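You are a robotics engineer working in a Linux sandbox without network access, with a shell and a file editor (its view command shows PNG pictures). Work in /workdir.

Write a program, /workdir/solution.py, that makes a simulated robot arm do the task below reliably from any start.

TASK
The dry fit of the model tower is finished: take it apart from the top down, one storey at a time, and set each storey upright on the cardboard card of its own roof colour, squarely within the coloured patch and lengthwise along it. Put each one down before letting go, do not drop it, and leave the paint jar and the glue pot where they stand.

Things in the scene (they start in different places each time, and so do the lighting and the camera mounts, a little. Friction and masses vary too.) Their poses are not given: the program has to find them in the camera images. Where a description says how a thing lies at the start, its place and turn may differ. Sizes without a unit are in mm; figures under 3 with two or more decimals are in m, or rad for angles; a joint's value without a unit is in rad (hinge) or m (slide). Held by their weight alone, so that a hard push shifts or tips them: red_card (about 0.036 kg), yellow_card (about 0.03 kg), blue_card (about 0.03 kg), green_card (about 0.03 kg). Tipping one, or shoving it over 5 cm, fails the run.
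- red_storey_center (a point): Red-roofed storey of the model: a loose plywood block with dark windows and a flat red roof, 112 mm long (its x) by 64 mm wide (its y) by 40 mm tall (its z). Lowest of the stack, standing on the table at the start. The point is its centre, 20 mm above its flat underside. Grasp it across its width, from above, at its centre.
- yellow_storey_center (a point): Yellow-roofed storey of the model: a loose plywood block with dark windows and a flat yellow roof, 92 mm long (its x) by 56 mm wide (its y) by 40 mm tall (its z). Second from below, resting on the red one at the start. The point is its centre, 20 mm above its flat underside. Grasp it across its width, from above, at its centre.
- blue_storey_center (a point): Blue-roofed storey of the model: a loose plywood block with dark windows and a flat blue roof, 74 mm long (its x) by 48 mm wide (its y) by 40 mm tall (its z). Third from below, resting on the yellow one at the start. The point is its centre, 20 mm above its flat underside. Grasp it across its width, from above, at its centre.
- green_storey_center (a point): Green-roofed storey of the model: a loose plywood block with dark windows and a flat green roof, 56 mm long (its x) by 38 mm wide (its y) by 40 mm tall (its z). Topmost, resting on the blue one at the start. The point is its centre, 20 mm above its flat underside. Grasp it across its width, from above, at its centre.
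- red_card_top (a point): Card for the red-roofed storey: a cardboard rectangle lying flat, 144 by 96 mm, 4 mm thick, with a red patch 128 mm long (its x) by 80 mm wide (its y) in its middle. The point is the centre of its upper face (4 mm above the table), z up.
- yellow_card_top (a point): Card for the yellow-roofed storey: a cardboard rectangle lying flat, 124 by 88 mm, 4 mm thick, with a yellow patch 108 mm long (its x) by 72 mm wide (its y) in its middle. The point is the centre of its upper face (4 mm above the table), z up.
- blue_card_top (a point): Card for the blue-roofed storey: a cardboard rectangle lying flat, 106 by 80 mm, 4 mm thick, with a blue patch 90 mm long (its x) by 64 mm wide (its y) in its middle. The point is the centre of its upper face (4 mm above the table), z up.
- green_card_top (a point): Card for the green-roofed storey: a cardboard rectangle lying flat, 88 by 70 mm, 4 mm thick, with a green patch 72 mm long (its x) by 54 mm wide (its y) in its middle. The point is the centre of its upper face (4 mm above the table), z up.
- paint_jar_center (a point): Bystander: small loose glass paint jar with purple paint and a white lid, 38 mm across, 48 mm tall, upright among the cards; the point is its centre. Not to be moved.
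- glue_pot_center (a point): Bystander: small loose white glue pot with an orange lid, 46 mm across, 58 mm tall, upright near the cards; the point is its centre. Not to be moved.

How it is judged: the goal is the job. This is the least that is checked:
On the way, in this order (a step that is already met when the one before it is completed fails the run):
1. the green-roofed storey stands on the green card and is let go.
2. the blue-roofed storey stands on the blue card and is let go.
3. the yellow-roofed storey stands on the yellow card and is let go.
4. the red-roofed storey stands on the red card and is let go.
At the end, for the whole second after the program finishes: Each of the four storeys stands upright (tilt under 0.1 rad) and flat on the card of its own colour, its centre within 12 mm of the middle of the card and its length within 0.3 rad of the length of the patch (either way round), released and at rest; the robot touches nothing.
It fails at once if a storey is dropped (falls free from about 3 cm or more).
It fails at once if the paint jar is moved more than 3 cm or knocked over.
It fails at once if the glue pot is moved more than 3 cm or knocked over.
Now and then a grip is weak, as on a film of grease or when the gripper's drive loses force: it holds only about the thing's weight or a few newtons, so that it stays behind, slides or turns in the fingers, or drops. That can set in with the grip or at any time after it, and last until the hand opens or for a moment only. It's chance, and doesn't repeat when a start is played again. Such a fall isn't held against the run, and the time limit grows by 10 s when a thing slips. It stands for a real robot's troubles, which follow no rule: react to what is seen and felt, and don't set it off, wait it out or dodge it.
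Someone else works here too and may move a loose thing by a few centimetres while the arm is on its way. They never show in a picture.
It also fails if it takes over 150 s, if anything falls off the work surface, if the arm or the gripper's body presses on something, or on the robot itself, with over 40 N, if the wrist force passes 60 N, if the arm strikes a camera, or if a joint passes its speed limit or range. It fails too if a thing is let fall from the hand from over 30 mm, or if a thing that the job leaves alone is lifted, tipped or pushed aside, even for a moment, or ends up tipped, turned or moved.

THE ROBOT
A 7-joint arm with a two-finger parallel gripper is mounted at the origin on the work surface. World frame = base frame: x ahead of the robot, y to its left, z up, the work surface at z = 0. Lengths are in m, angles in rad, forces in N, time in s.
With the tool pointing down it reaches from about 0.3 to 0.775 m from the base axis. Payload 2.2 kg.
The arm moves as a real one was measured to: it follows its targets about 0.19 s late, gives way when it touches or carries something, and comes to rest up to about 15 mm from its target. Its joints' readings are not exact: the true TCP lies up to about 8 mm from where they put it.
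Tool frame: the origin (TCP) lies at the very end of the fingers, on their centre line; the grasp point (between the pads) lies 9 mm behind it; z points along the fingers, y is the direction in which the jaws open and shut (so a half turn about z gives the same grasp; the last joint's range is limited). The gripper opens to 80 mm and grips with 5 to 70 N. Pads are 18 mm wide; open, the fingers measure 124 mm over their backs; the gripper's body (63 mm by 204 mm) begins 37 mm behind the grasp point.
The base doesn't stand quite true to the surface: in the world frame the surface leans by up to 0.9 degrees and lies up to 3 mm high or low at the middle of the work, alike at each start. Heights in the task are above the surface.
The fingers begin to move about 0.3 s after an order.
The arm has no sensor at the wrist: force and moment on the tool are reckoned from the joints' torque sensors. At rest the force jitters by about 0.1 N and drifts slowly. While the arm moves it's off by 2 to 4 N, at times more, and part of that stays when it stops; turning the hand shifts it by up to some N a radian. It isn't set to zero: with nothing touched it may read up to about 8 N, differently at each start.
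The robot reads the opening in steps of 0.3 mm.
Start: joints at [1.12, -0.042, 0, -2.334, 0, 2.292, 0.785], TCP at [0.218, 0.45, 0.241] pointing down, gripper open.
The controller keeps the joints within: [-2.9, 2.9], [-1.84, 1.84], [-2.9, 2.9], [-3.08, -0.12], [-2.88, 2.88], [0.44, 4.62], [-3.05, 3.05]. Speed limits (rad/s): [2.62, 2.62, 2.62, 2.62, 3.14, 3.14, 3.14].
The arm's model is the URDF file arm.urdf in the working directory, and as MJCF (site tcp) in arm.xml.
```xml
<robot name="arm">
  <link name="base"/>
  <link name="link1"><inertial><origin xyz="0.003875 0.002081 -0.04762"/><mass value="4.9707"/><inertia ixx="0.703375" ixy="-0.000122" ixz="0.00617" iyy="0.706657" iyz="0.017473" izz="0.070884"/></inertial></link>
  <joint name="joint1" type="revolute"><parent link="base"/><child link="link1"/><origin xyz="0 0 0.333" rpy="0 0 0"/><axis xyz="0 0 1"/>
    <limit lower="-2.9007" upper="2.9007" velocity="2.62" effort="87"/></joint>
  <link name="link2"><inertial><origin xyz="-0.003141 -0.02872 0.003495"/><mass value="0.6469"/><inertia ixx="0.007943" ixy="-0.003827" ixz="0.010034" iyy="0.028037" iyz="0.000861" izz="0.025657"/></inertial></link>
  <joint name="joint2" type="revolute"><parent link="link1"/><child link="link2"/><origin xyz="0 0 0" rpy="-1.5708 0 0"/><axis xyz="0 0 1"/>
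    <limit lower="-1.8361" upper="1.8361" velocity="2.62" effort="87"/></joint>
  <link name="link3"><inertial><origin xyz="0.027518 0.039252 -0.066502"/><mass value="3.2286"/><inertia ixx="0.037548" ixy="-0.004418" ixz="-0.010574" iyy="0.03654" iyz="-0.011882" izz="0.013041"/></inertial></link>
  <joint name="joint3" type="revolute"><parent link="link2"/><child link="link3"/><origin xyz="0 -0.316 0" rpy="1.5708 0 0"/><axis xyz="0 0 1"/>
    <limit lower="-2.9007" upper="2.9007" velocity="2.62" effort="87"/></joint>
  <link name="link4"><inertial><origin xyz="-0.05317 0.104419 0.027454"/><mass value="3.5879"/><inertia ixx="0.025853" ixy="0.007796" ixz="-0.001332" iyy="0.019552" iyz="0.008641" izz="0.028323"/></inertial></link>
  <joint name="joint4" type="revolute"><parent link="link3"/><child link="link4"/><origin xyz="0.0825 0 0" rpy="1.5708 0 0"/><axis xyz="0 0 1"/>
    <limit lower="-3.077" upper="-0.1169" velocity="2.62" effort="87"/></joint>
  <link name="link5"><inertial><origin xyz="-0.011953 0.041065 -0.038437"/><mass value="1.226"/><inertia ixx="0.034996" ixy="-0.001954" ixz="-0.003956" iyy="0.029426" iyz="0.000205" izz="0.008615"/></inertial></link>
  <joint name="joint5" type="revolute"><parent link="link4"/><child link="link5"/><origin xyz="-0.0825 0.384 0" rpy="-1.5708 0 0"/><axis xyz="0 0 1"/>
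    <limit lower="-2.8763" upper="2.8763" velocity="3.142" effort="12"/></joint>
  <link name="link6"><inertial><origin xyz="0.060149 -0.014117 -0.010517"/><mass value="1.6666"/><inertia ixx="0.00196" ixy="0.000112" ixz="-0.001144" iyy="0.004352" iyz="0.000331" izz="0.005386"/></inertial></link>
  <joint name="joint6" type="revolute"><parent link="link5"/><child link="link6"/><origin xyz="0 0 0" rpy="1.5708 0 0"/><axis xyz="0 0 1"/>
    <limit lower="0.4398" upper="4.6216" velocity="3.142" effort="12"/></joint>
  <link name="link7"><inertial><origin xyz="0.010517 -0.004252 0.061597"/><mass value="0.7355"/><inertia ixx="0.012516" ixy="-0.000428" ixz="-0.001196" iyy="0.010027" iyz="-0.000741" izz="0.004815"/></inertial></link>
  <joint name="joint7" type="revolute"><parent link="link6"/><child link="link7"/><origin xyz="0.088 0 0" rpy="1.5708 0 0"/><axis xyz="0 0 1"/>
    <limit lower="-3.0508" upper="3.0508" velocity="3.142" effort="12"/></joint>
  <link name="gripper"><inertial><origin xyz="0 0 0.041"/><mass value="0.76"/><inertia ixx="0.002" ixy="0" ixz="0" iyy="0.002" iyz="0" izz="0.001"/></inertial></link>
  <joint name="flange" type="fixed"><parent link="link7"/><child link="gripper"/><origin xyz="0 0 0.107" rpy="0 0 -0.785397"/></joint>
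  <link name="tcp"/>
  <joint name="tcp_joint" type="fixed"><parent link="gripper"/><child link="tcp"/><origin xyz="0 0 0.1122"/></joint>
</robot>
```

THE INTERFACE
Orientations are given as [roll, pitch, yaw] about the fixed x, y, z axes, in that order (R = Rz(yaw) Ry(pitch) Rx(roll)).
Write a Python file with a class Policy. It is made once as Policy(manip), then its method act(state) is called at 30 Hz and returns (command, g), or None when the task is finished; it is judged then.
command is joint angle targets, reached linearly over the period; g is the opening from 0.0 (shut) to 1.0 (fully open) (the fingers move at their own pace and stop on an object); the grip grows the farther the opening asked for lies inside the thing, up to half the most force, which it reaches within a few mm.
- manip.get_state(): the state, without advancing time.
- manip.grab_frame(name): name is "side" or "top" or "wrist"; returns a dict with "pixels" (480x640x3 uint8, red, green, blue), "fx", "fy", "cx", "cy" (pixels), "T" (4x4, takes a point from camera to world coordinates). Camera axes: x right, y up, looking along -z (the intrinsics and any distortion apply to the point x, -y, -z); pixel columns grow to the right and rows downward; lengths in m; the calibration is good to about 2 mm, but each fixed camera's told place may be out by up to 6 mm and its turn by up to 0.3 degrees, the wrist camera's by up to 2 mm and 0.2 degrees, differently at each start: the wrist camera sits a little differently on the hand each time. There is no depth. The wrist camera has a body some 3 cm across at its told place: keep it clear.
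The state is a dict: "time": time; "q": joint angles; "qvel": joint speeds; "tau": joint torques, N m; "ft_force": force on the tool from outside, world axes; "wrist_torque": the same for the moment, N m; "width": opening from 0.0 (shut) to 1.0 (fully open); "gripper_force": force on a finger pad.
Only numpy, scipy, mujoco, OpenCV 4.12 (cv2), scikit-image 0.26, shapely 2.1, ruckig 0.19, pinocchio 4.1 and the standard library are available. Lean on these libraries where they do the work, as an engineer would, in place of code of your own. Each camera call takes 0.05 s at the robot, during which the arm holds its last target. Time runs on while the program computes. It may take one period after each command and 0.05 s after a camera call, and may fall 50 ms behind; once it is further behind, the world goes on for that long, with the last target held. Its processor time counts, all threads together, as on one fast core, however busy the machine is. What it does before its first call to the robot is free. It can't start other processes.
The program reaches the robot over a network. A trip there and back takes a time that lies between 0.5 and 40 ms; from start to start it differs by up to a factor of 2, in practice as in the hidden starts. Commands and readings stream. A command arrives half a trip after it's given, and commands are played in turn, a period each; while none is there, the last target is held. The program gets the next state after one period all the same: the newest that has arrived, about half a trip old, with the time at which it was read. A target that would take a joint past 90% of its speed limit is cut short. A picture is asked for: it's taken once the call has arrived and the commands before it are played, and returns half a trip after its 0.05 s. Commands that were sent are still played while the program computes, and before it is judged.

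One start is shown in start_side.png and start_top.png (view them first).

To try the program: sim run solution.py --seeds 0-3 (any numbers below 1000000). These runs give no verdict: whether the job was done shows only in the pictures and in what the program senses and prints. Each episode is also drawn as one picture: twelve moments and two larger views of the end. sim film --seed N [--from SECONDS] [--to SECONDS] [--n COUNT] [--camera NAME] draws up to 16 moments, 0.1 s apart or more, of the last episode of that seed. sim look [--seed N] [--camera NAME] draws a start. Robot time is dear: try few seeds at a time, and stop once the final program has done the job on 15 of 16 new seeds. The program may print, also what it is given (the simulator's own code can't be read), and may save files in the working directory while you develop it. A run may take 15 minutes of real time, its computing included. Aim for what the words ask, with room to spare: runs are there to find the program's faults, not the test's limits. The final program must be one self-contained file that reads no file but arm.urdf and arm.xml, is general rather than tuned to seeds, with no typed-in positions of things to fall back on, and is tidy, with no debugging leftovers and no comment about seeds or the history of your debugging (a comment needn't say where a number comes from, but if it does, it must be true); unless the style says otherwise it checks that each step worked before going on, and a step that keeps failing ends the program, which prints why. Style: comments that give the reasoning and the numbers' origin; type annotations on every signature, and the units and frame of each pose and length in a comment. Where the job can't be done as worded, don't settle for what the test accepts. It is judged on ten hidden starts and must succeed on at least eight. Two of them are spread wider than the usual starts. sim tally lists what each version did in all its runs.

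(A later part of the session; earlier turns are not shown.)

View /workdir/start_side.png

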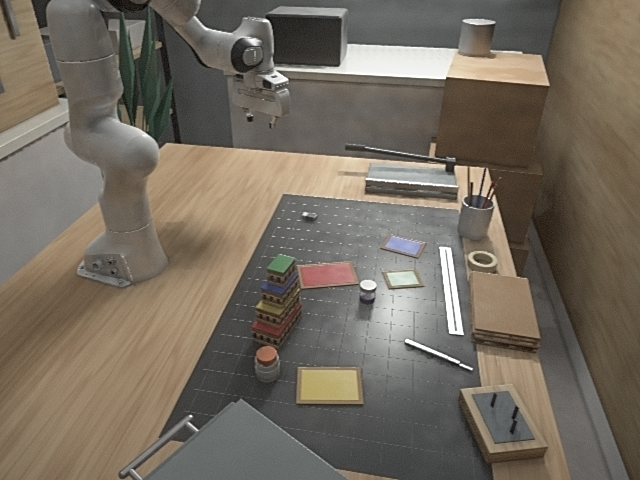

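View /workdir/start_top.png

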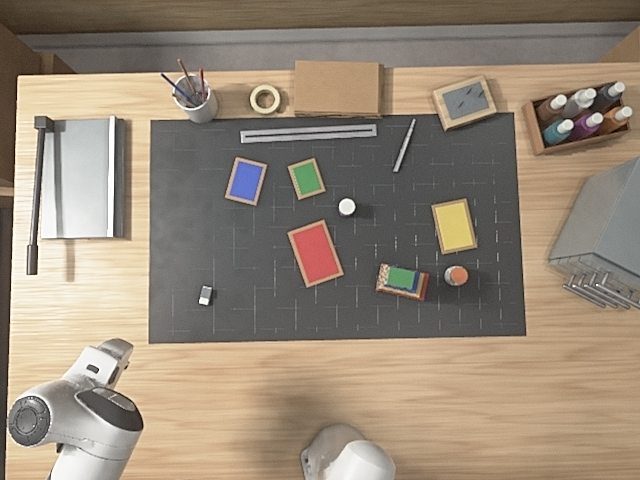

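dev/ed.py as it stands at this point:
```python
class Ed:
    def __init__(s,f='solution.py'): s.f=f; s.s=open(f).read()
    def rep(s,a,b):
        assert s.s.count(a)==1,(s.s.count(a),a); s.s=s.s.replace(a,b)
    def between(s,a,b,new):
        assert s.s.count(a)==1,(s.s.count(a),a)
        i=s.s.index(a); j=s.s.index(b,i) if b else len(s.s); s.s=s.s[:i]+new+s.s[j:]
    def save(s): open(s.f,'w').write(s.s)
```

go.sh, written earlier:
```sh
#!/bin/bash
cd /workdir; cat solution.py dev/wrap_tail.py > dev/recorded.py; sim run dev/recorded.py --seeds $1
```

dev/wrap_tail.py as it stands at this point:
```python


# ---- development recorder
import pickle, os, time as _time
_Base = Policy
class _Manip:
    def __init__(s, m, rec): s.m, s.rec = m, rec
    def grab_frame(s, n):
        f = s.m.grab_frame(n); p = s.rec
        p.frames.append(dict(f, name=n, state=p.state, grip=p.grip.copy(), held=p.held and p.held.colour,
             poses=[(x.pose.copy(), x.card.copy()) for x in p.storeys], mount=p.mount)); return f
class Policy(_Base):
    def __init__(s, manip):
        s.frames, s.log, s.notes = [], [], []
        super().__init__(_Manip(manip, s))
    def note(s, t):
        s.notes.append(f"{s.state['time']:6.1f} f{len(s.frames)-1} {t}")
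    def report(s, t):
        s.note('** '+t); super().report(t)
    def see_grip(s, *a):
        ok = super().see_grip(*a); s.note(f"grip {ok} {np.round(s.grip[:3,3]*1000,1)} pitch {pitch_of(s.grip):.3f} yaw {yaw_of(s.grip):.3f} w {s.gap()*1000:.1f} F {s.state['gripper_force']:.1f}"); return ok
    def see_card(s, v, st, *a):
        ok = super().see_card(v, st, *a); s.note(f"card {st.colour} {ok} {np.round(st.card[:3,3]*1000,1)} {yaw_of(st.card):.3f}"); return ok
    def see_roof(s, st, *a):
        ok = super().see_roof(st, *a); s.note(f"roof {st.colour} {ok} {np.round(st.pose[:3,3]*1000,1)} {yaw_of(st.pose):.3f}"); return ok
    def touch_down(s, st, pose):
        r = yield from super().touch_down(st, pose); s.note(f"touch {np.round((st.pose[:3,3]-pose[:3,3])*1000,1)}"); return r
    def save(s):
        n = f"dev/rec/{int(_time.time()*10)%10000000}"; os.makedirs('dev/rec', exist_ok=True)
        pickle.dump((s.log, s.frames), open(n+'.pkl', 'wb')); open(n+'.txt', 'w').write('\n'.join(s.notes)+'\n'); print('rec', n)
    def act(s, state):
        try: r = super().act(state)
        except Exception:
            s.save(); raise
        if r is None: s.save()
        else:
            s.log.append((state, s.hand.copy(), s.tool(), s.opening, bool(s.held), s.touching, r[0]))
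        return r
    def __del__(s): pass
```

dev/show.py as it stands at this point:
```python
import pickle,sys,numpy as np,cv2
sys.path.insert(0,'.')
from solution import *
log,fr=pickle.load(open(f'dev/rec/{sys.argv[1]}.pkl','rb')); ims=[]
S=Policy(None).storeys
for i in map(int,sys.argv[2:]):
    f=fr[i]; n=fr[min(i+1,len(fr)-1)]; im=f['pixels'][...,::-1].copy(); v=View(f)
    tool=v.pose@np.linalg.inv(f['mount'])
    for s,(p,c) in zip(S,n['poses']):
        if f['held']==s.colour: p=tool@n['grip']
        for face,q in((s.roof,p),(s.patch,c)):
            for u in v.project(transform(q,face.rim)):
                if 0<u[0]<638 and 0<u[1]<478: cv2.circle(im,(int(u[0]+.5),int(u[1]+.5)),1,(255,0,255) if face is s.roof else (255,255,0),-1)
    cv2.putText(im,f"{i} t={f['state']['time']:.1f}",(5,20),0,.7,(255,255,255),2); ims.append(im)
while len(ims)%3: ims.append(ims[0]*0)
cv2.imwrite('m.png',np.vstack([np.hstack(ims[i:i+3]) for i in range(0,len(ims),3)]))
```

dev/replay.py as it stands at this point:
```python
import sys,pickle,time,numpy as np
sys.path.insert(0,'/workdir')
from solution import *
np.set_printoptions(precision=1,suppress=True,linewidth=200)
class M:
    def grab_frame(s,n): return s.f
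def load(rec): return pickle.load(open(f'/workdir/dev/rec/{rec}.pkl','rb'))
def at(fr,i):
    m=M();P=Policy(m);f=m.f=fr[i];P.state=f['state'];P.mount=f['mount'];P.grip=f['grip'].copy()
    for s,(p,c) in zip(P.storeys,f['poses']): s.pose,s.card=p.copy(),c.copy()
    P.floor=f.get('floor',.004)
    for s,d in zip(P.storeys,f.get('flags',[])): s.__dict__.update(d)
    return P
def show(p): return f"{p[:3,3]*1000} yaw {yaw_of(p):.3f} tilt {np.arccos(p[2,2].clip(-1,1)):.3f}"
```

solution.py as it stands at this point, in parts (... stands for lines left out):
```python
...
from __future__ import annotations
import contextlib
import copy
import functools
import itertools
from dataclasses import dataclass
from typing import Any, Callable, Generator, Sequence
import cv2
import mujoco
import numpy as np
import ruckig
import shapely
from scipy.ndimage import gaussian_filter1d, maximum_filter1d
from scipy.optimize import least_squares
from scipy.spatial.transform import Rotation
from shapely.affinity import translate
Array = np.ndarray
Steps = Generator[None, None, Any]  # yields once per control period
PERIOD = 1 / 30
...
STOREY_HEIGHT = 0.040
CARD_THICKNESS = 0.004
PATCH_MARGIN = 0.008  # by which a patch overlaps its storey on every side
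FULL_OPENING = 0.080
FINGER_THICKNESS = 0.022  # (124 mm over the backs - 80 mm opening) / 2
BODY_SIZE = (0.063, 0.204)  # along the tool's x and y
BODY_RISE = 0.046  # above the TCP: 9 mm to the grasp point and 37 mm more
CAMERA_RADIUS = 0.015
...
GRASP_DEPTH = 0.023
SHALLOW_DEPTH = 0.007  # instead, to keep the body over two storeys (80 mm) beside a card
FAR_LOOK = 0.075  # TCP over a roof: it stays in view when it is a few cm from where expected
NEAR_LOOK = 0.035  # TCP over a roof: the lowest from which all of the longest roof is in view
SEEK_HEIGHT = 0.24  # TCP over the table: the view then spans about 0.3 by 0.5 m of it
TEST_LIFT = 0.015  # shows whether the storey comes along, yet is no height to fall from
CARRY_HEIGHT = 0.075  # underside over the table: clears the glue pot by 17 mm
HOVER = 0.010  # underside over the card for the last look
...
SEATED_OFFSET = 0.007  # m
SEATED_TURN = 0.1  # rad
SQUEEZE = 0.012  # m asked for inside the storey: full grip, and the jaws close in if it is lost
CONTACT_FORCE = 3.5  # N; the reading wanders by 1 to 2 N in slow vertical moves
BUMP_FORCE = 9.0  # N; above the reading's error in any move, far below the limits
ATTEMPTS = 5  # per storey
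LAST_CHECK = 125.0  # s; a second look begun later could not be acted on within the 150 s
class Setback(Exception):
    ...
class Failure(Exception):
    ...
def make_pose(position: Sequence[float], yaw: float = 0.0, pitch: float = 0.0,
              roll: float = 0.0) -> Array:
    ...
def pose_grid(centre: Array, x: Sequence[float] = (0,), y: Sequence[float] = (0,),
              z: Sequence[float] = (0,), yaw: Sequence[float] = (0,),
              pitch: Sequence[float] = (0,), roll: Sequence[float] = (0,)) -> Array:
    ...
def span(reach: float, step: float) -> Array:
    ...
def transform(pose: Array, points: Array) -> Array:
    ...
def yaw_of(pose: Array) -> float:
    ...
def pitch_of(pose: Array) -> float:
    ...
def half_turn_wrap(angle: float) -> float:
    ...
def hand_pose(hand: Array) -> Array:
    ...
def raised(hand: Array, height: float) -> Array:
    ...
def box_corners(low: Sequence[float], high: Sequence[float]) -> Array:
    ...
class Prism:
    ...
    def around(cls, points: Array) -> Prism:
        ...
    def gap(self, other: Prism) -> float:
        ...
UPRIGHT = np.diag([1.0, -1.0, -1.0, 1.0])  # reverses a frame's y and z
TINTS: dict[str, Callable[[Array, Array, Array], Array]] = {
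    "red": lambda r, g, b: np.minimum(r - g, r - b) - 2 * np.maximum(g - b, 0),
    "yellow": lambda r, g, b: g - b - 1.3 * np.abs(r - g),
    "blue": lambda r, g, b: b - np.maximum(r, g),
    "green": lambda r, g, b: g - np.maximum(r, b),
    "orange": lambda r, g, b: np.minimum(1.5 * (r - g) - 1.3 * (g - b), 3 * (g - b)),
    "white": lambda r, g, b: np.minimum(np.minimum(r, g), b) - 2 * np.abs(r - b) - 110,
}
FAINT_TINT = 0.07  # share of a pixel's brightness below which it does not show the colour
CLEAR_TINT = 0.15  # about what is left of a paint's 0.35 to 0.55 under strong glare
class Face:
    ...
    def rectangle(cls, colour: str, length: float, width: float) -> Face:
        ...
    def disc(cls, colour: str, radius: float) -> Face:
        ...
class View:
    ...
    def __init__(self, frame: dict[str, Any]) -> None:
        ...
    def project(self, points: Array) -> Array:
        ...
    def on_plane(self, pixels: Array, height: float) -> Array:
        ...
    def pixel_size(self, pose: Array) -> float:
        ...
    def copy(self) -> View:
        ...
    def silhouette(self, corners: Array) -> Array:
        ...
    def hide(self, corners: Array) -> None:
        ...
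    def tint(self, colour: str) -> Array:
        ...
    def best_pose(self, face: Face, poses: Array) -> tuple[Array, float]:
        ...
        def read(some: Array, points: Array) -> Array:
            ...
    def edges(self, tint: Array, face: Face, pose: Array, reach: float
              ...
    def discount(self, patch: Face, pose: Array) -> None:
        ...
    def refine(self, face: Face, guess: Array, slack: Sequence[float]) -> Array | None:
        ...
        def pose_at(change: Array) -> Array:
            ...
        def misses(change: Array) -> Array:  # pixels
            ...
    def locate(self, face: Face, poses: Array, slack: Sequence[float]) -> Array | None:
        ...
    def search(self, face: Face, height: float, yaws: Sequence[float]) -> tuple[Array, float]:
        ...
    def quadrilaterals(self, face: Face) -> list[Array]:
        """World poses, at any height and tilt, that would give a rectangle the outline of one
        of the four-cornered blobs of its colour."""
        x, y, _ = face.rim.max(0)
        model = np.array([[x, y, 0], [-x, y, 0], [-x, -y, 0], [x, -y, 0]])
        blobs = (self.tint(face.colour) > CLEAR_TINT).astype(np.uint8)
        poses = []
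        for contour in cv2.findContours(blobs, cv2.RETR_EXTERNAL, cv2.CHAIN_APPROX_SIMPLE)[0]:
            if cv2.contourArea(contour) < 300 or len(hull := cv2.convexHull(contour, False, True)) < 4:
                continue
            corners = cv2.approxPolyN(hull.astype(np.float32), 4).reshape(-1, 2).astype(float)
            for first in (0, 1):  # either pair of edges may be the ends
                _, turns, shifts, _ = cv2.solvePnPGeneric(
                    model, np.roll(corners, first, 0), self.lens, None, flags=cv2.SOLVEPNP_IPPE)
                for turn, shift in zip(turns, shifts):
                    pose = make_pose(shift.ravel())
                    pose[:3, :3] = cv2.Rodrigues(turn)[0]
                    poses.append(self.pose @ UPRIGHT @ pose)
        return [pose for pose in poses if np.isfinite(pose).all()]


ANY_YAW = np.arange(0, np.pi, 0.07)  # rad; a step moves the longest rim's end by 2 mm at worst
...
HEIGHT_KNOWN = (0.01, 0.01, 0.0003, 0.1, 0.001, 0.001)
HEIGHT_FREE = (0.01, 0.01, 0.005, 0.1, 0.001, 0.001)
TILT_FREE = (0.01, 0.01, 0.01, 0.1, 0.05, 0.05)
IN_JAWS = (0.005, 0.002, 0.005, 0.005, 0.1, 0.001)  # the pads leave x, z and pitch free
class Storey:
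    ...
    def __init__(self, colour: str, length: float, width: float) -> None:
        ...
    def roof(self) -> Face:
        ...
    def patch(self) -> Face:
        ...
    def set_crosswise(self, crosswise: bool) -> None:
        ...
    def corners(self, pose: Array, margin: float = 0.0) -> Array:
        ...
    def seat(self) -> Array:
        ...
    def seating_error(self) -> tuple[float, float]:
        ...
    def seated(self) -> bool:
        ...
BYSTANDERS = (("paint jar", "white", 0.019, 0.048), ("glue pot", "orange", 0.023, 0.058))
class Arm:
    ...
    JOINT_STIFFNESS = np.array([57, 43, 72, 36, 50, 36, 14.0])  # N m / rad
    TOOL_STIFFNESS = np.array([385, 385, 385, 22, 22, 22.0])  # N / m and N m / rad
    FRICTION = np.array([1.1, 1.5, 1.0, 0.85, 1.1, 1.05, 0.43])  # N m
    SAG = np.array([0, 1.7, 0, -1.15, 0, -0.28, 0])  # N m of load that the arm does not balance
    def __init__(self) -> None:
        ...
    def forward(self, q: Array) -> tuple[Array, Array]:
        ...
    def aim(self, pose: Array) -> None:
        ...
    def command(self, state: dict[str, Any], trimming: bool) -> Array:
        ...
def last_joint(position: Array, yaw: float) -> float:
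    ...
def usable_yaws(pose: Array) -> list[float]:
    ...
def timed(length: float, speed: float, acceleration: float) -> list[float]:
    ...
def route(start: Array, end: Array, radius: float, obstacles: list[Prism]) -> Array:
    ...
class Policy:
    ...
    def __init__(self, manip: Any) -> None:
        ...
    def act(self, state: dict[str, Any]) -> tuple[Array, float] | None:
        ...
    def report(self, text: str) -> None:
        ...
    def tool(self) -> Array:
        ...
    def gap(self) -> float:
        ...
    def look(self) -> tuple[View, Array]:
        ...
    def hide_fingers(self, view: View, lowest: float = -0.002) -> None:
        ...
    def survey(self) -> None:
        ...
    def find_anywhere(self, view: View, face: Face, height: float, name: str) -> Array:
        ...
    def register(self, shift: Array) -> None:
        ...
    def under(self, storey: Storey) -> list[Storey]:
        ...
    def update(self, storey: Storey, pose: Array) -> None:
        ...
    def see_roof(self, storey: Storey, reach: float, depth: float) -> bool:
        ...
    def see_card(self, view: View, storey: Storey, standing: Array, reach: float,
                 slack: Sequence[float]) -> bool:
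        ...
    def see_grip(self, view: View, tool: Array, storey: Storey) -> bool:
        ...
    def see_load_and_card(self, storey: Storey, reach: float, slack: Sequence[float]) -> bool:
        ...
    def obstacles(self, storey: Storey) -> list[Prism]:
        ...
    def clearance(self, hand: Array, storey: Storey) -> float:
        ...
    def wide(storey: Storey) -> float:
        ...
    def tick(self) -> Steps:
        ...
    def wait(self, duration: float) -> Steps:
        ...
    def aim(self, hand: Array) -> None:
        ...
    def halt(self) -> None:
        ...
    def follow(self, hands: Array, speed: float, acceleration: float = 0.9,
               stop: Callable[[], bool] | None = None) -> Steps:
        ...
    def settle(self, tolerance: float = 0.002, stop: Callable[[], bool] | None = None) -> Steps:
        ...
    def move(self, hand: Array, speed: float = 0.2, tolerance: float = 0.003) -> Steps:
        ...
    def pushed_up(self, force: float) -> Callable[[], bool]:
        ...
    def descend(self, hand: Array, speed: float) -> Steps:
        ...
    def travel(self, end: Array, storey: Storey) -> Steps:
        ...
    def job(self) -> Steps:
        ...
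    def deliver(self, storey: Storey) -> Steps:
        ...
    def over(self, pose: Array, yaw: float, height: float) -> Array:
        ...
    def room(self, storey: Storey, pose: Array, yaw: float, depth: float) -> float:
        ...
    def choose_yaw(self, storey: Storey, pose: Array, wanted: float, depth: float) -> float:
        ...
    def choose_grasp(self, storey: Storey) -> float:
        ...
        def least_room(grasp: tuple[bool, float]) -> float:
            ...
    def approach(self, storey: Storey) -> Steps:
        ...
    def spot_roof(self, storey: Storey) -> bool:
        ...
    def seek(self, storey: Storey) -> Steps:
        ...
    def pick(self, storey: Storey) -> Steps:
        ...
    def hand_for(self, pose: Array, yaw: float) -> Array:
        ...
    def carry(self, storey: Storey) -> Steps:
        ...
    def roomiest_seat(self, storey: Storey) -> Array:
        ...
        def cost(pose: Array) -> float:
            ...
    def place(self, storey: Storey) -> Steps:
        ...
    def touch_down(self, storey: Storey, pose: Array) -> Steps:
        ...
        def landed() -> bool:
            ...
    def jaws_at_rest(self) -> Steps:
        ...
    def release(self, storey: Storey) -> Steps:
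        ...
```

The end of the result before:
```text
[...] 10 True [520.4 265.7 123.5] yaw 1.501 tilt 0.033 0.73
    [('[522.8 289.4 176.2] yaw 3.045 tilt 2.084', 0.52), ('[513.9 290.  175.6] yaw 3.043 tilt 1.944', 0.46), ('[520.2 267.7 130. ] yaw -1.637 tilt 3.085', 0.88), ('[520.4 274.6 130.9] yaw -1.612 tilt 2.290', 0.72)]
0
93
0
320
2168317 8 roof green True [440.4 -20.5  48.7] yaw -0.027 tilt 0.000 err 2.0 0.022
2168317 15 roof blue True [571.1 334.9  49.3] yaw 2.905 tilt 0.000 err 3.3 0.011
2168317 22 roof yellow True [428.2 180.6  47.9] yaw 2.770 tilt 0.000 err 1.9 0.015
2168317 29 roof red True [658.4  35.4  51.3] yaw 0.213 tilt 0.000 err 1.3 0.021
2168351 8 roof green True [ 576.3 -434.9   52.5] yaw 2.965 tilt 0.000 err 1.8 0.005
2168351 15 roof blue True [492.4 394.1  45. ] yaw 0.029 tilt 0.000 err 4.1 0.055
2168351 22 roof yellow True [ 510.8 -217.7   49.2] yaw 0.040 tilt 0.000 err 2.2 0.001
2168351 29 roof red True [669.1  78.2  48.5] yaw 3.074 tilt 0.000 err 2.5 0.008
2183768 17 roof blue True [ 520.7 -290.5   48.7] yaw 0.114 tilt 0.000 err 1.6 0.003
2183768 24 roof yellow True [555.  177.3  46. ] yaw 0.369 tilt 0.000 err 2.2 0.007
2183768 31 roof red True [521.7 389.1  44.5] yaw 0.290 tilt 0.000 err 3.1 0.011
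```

```bash
cd /workdir; python - <<'EOF'
import sys; sys.path.insert(0,'dev')
from ed import Ed
e=Ed()
e.rep('''            if cv2.contourArea(contour) < 300 or len(hull := cv2.convexHull(contour, False, True)) < 4:
                continue
''','''            hull = cv2.convexHull(contour, clockwise=True)  # anticlockwise, as rows run downward
            if cv2.contourArea(contour) < 300 or len(hull) < 4:
                continue
''')
e.save()
e=Ed('dev/wrap_tail.py')
e.rep("mount=p.mount))","mount=p.mount, floor=p.floor, flags=[{k:v for k,v in x.__dict__.items() if k not in ('pose','card')} for x in p.storeys]))")
e.rep("    def touch_down(","""    def spot_roof(s, st):
        ok = super().spot_roof(st); s.note(f"spot {st.colour} {ok} {np.round(st.pose[:3,3]*1000,1)} {yaw_of(st.pose):.3f} up {st.pose[2,2]:.3f}"); return ok
    def touch_down(""")
e.rep("""            s.log.append(""","""            weak = bool(s.held) and state['gripper_force'] < 30
            if weak != getattr(s, 'weak', False): s.note(f"WEAK {weak} F {state['gripper_force']:.1f} tcp {np.round(s.tool()[:3,3]*1000)}")
            s.weak = weak
            s.log.append(""")
e.save()
e=Ed('dev/show.py')
e.rep("    for s,(p,c) in zip(S,n['poses']):","    for s,d in zip(S,n.get('flags',[])): s.__dict__.update(d)\n    for s,(p,c) in zip(S,n['poses']):")
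e.save()
EOF
python - <<'EOF'
import sys; sys.path.insert(0,'/workdir/dev')
from replay import *
log,fr=load('2182730')
for i,k in ((23,2),(17,2)):
    P=at(fr,i);s=P.storeys[k]
    v,_=P.look();P.hide_fingers(v);print('   ',[(show(p),round(v.best_pose(s.roof,p[None])[1],2)) for p in v.quadrilaterals(s.roof)][:4])
EOF
dev/go.sh 2-7; grep -H WEAK $(ls -t dev/rec/*.txt | head -6)
```

```text
    [('[524.1 281.9 161.8] yaw 3.072 tilt 1.976', 0.4), ('[514.8 282.5 161.5] yaw 3.072 tilt 1.905', 0.44), ('[521.1 252.7  69. ] yaw -1.630 tilt 3.042', 0.82), ('[521.2 256.2  69.4] yaw -1.624 tilt 2.635', 0.79)]
    [('[525.7 283.  138.2] yaw 3.020 tilt 2.007', 0.32), ('[513.3 284.2 137.5] yaw 3.019 tilt 1.880', 0.32), ('[520.8 255.   75.7] yaw -1.668 tilt 3.090', 0.97), ('[521.3 263.   76.3] yaw -1.644 tilt 2.386', 0.72)]
seed 2: ran (75.2 s, 0.89 s of it while the program computed)
  peaks (forces smoothed over 0.04 s; joint_speed as a share of its limit): {'wrist_N': 4.9, 'joint_speed': 0.6}; upsets: ['green_card was moved 19 mm at 8.1 s']
  printed:
      14.5 s  green is seated, off by 1.9 mm and 0.021 rad
      29.6 s  blue is seated, off by 1.5 mm and 0.006 rad
      45.4 s  yellow is seated, off by 2.7 mm and 0.018 rad
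      63.4 s  red is seated, off by 2.0 mm and 0.010 rad
      66.8 s  yellow is seated, off by 2.7 mm and 0.016 rad
      69.8 s  blue is seated, off by 1.5 mm and 0.004 rad
      72.7 s  green is seated, off by 0.8 mm and 0.018 rad
      73.8 s  all four storeys stand on their cards
    rec dev/rec/2187192
seed 3: ran (80.69 s, 0.92 s of it while the program computed)
  peaks (forces smoothed over 0.04 s; joint_speed as a share of its limit): {'wrist_N': 4.4, 'joint_speed': 0.5}; upsets: ['green_card was moved 25 mm at 8.5 s']
  printed:
      15.9 s  green is seated, off by 3.7 mm and 0.011 rad
      30.2 s  blue is seated, off by 1.9 mm and 0.007 rad
      37.1 s  yellow: it slipped out of the jaws
      37.3 s  yellow: looking for it
      52.9 s  yellow is seated, off by 1.1 mm and 0.003 rad
      68.5 s  red is seated, off by 2.6 mm and 0.003 rad
      71.4 s  yellow is seated, off by 1.3 mm and 0.002 rad
      74.6 s  blue is seated, off by 1.6 mm and 0.003 rad
      78.3 s  green is seated, off by 3.5 mm and 0.002 rad
      79.3 s  all four storeys stand on their cards
    rec dev/rec/2187354
seed 4: ran (77.99 s, 1.21 s of it while the program computed)
  peaks (forces smoothed over 0.04 s; joint_speed as a share of its limit): {'wrist_N': 13.57, 'joint_speed': 0.47}
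  printed:
      16.2 s  green is seated, off by 0.6 mm and 0.028 rad
      31.8 s  blue is seated, off by 0.7 mm and 0.012 rad
      48.7 s  yellow is seated, off by 1.8 mm and 0.005 rad
      66.8 s  red is seated, off by 1.6 mm and 0.007 rad
      69.6 s  yellow is seated, off by 2.6 mm and 0.008 rad
      72.6 s  blue is seated, off by 0.6 mm and 0.014 rad
      75.5 s  green is seated, off by 0.7 mm and 0.032 rad
      76.5 s  all four storeys stand on their cards
    rec dev/rec/2187339
seed 5: ran (74.48 s, 0.51 s of it while the program computed)
  peaks (forces smoothed over 0.04 s; joint_speed as a share of its limit): {'wrist_N': 4.5, 'joint_speed': 0.56}
  printed:
      14.8 s  green is seated, off by 3.0 mm and 0.017 rad
      18.1 s  blue: room is tight, so it is grasped near its roof
      28.9 s  blue is seated, off by 1.7 mm and 0.010 rad
      44.3 s  yellow is seated, off by 1.5 mm and 0.009 rad
      62.2 s  red is seated, off by 3.2 mm and 0.018 rad
      65.3 s  yellow is seated, off by 1.6 mm and 0.010 rad
      68.8 s  blue is seated, off by 1.6 mm and 0.008 rad
      72.1 s  green is seated, off by 1.8 mm and 0.017 rad
      73.1 s  all four storeys stand on their cards
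    rec dev/rec/2187174
seed 6: ran (71.56 s, 0.89 s of it while the program computed)
  peaks (forces smoothed over 0.04 s; joint_speed as a share of its limit): {'wrist_N': 4.9, 'joint_speed': 0.44}
  printed:
      15.2 s  green is seated, off by 3.5 mm and 0.011 rad
      28.9 s  blue is seated, off by 2.7 mm and 0.010 rad
      43.6 s  yellow is seated, off by 2.3 mm and 0.000 rad
      59.5 s  red is seated, off by 2.9 mm and 0.015 rad
      63.3 s  yellow is seated, off by 1.8 mm and 0.013 rad
      66.2 s  blue is seated, off by 2.6 mm and 0.010 rad
      69.1 s  green is seated, off by 3.4 mm and 0.012 rad
      70.2 s  all four storeys stand on their cards
    rec dev/rec/2189199
seed 7: ran (67.55 s, 0.72 s of it while the program computed)
  peaks (forces smoothed over 0.04 s; joint_speed as a share of its limit): {'wrist_N': 5.08, 'joint_speed': 0.41}
  printed:
      14.1 s  green is seated, off by 2.7 mm and 0.007 rad
      17.1 s  blue: room is tight, so it is grasped near its roof
      26.9 s  blue is seated, off by 1.4 mm and 0.003 rad
      41.7 s  yellow is seated, off by 1.0 mm and 0.007 rad
      56.3 s  red is seated, off by 1.8 mm and 0.001 rad
      59.4 s  yellow is seated, off by 0.9 mm and 0.006 rad
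      62.1 s  blue is seated, off by 1.2 mm and 0.002 rad
      65.2 s  green is seated, off by 2.8 mm and 0.004 rad
      66.2 s  all four storeys stand on their cards
    rec dev/rec/2189166
seed 2 drawn, picture: /workdir/pics/film_11_2.png
seed 3 drawn, picture: /workdir/pics/film_11_3.png
seed 4 drawn, picture: /workdir/pics/film_11_4.png
seed 5 drawn, picture: /workdir/pics/film_11_5.png
seed 6 drawn, picture: /workdir/pics/film_11_6.png
seed 7 drawn, picture: /workdir/pics/film_11_7.png
6 run
dev/rec/2187354.txt:  35.9 f19 WEAK True F 8.3 tcp [ 649. -106.   65.]
dev/rec/2187354.txt:  37.1 f20 WEAK False F 0.0 tcp [ 653. -105.   86.]
dev/rec/2187339.txt:  23.6 f13 WEAK True F 14.8 tcp [553. 396. 110.]
dev/rec/2187339.txt:  23.8 f13 WEAK False F 35.0 tcp [552. 395. 109.]
dev/rec/2187339.txt:  41.4 f22 WEAK True F 19.4 tcp [575. 173.  97.]
dev/rec/2187339.txt:  46.7 f24 WEAK False F 16.1 tcp [ 616. -105.   24.]
```

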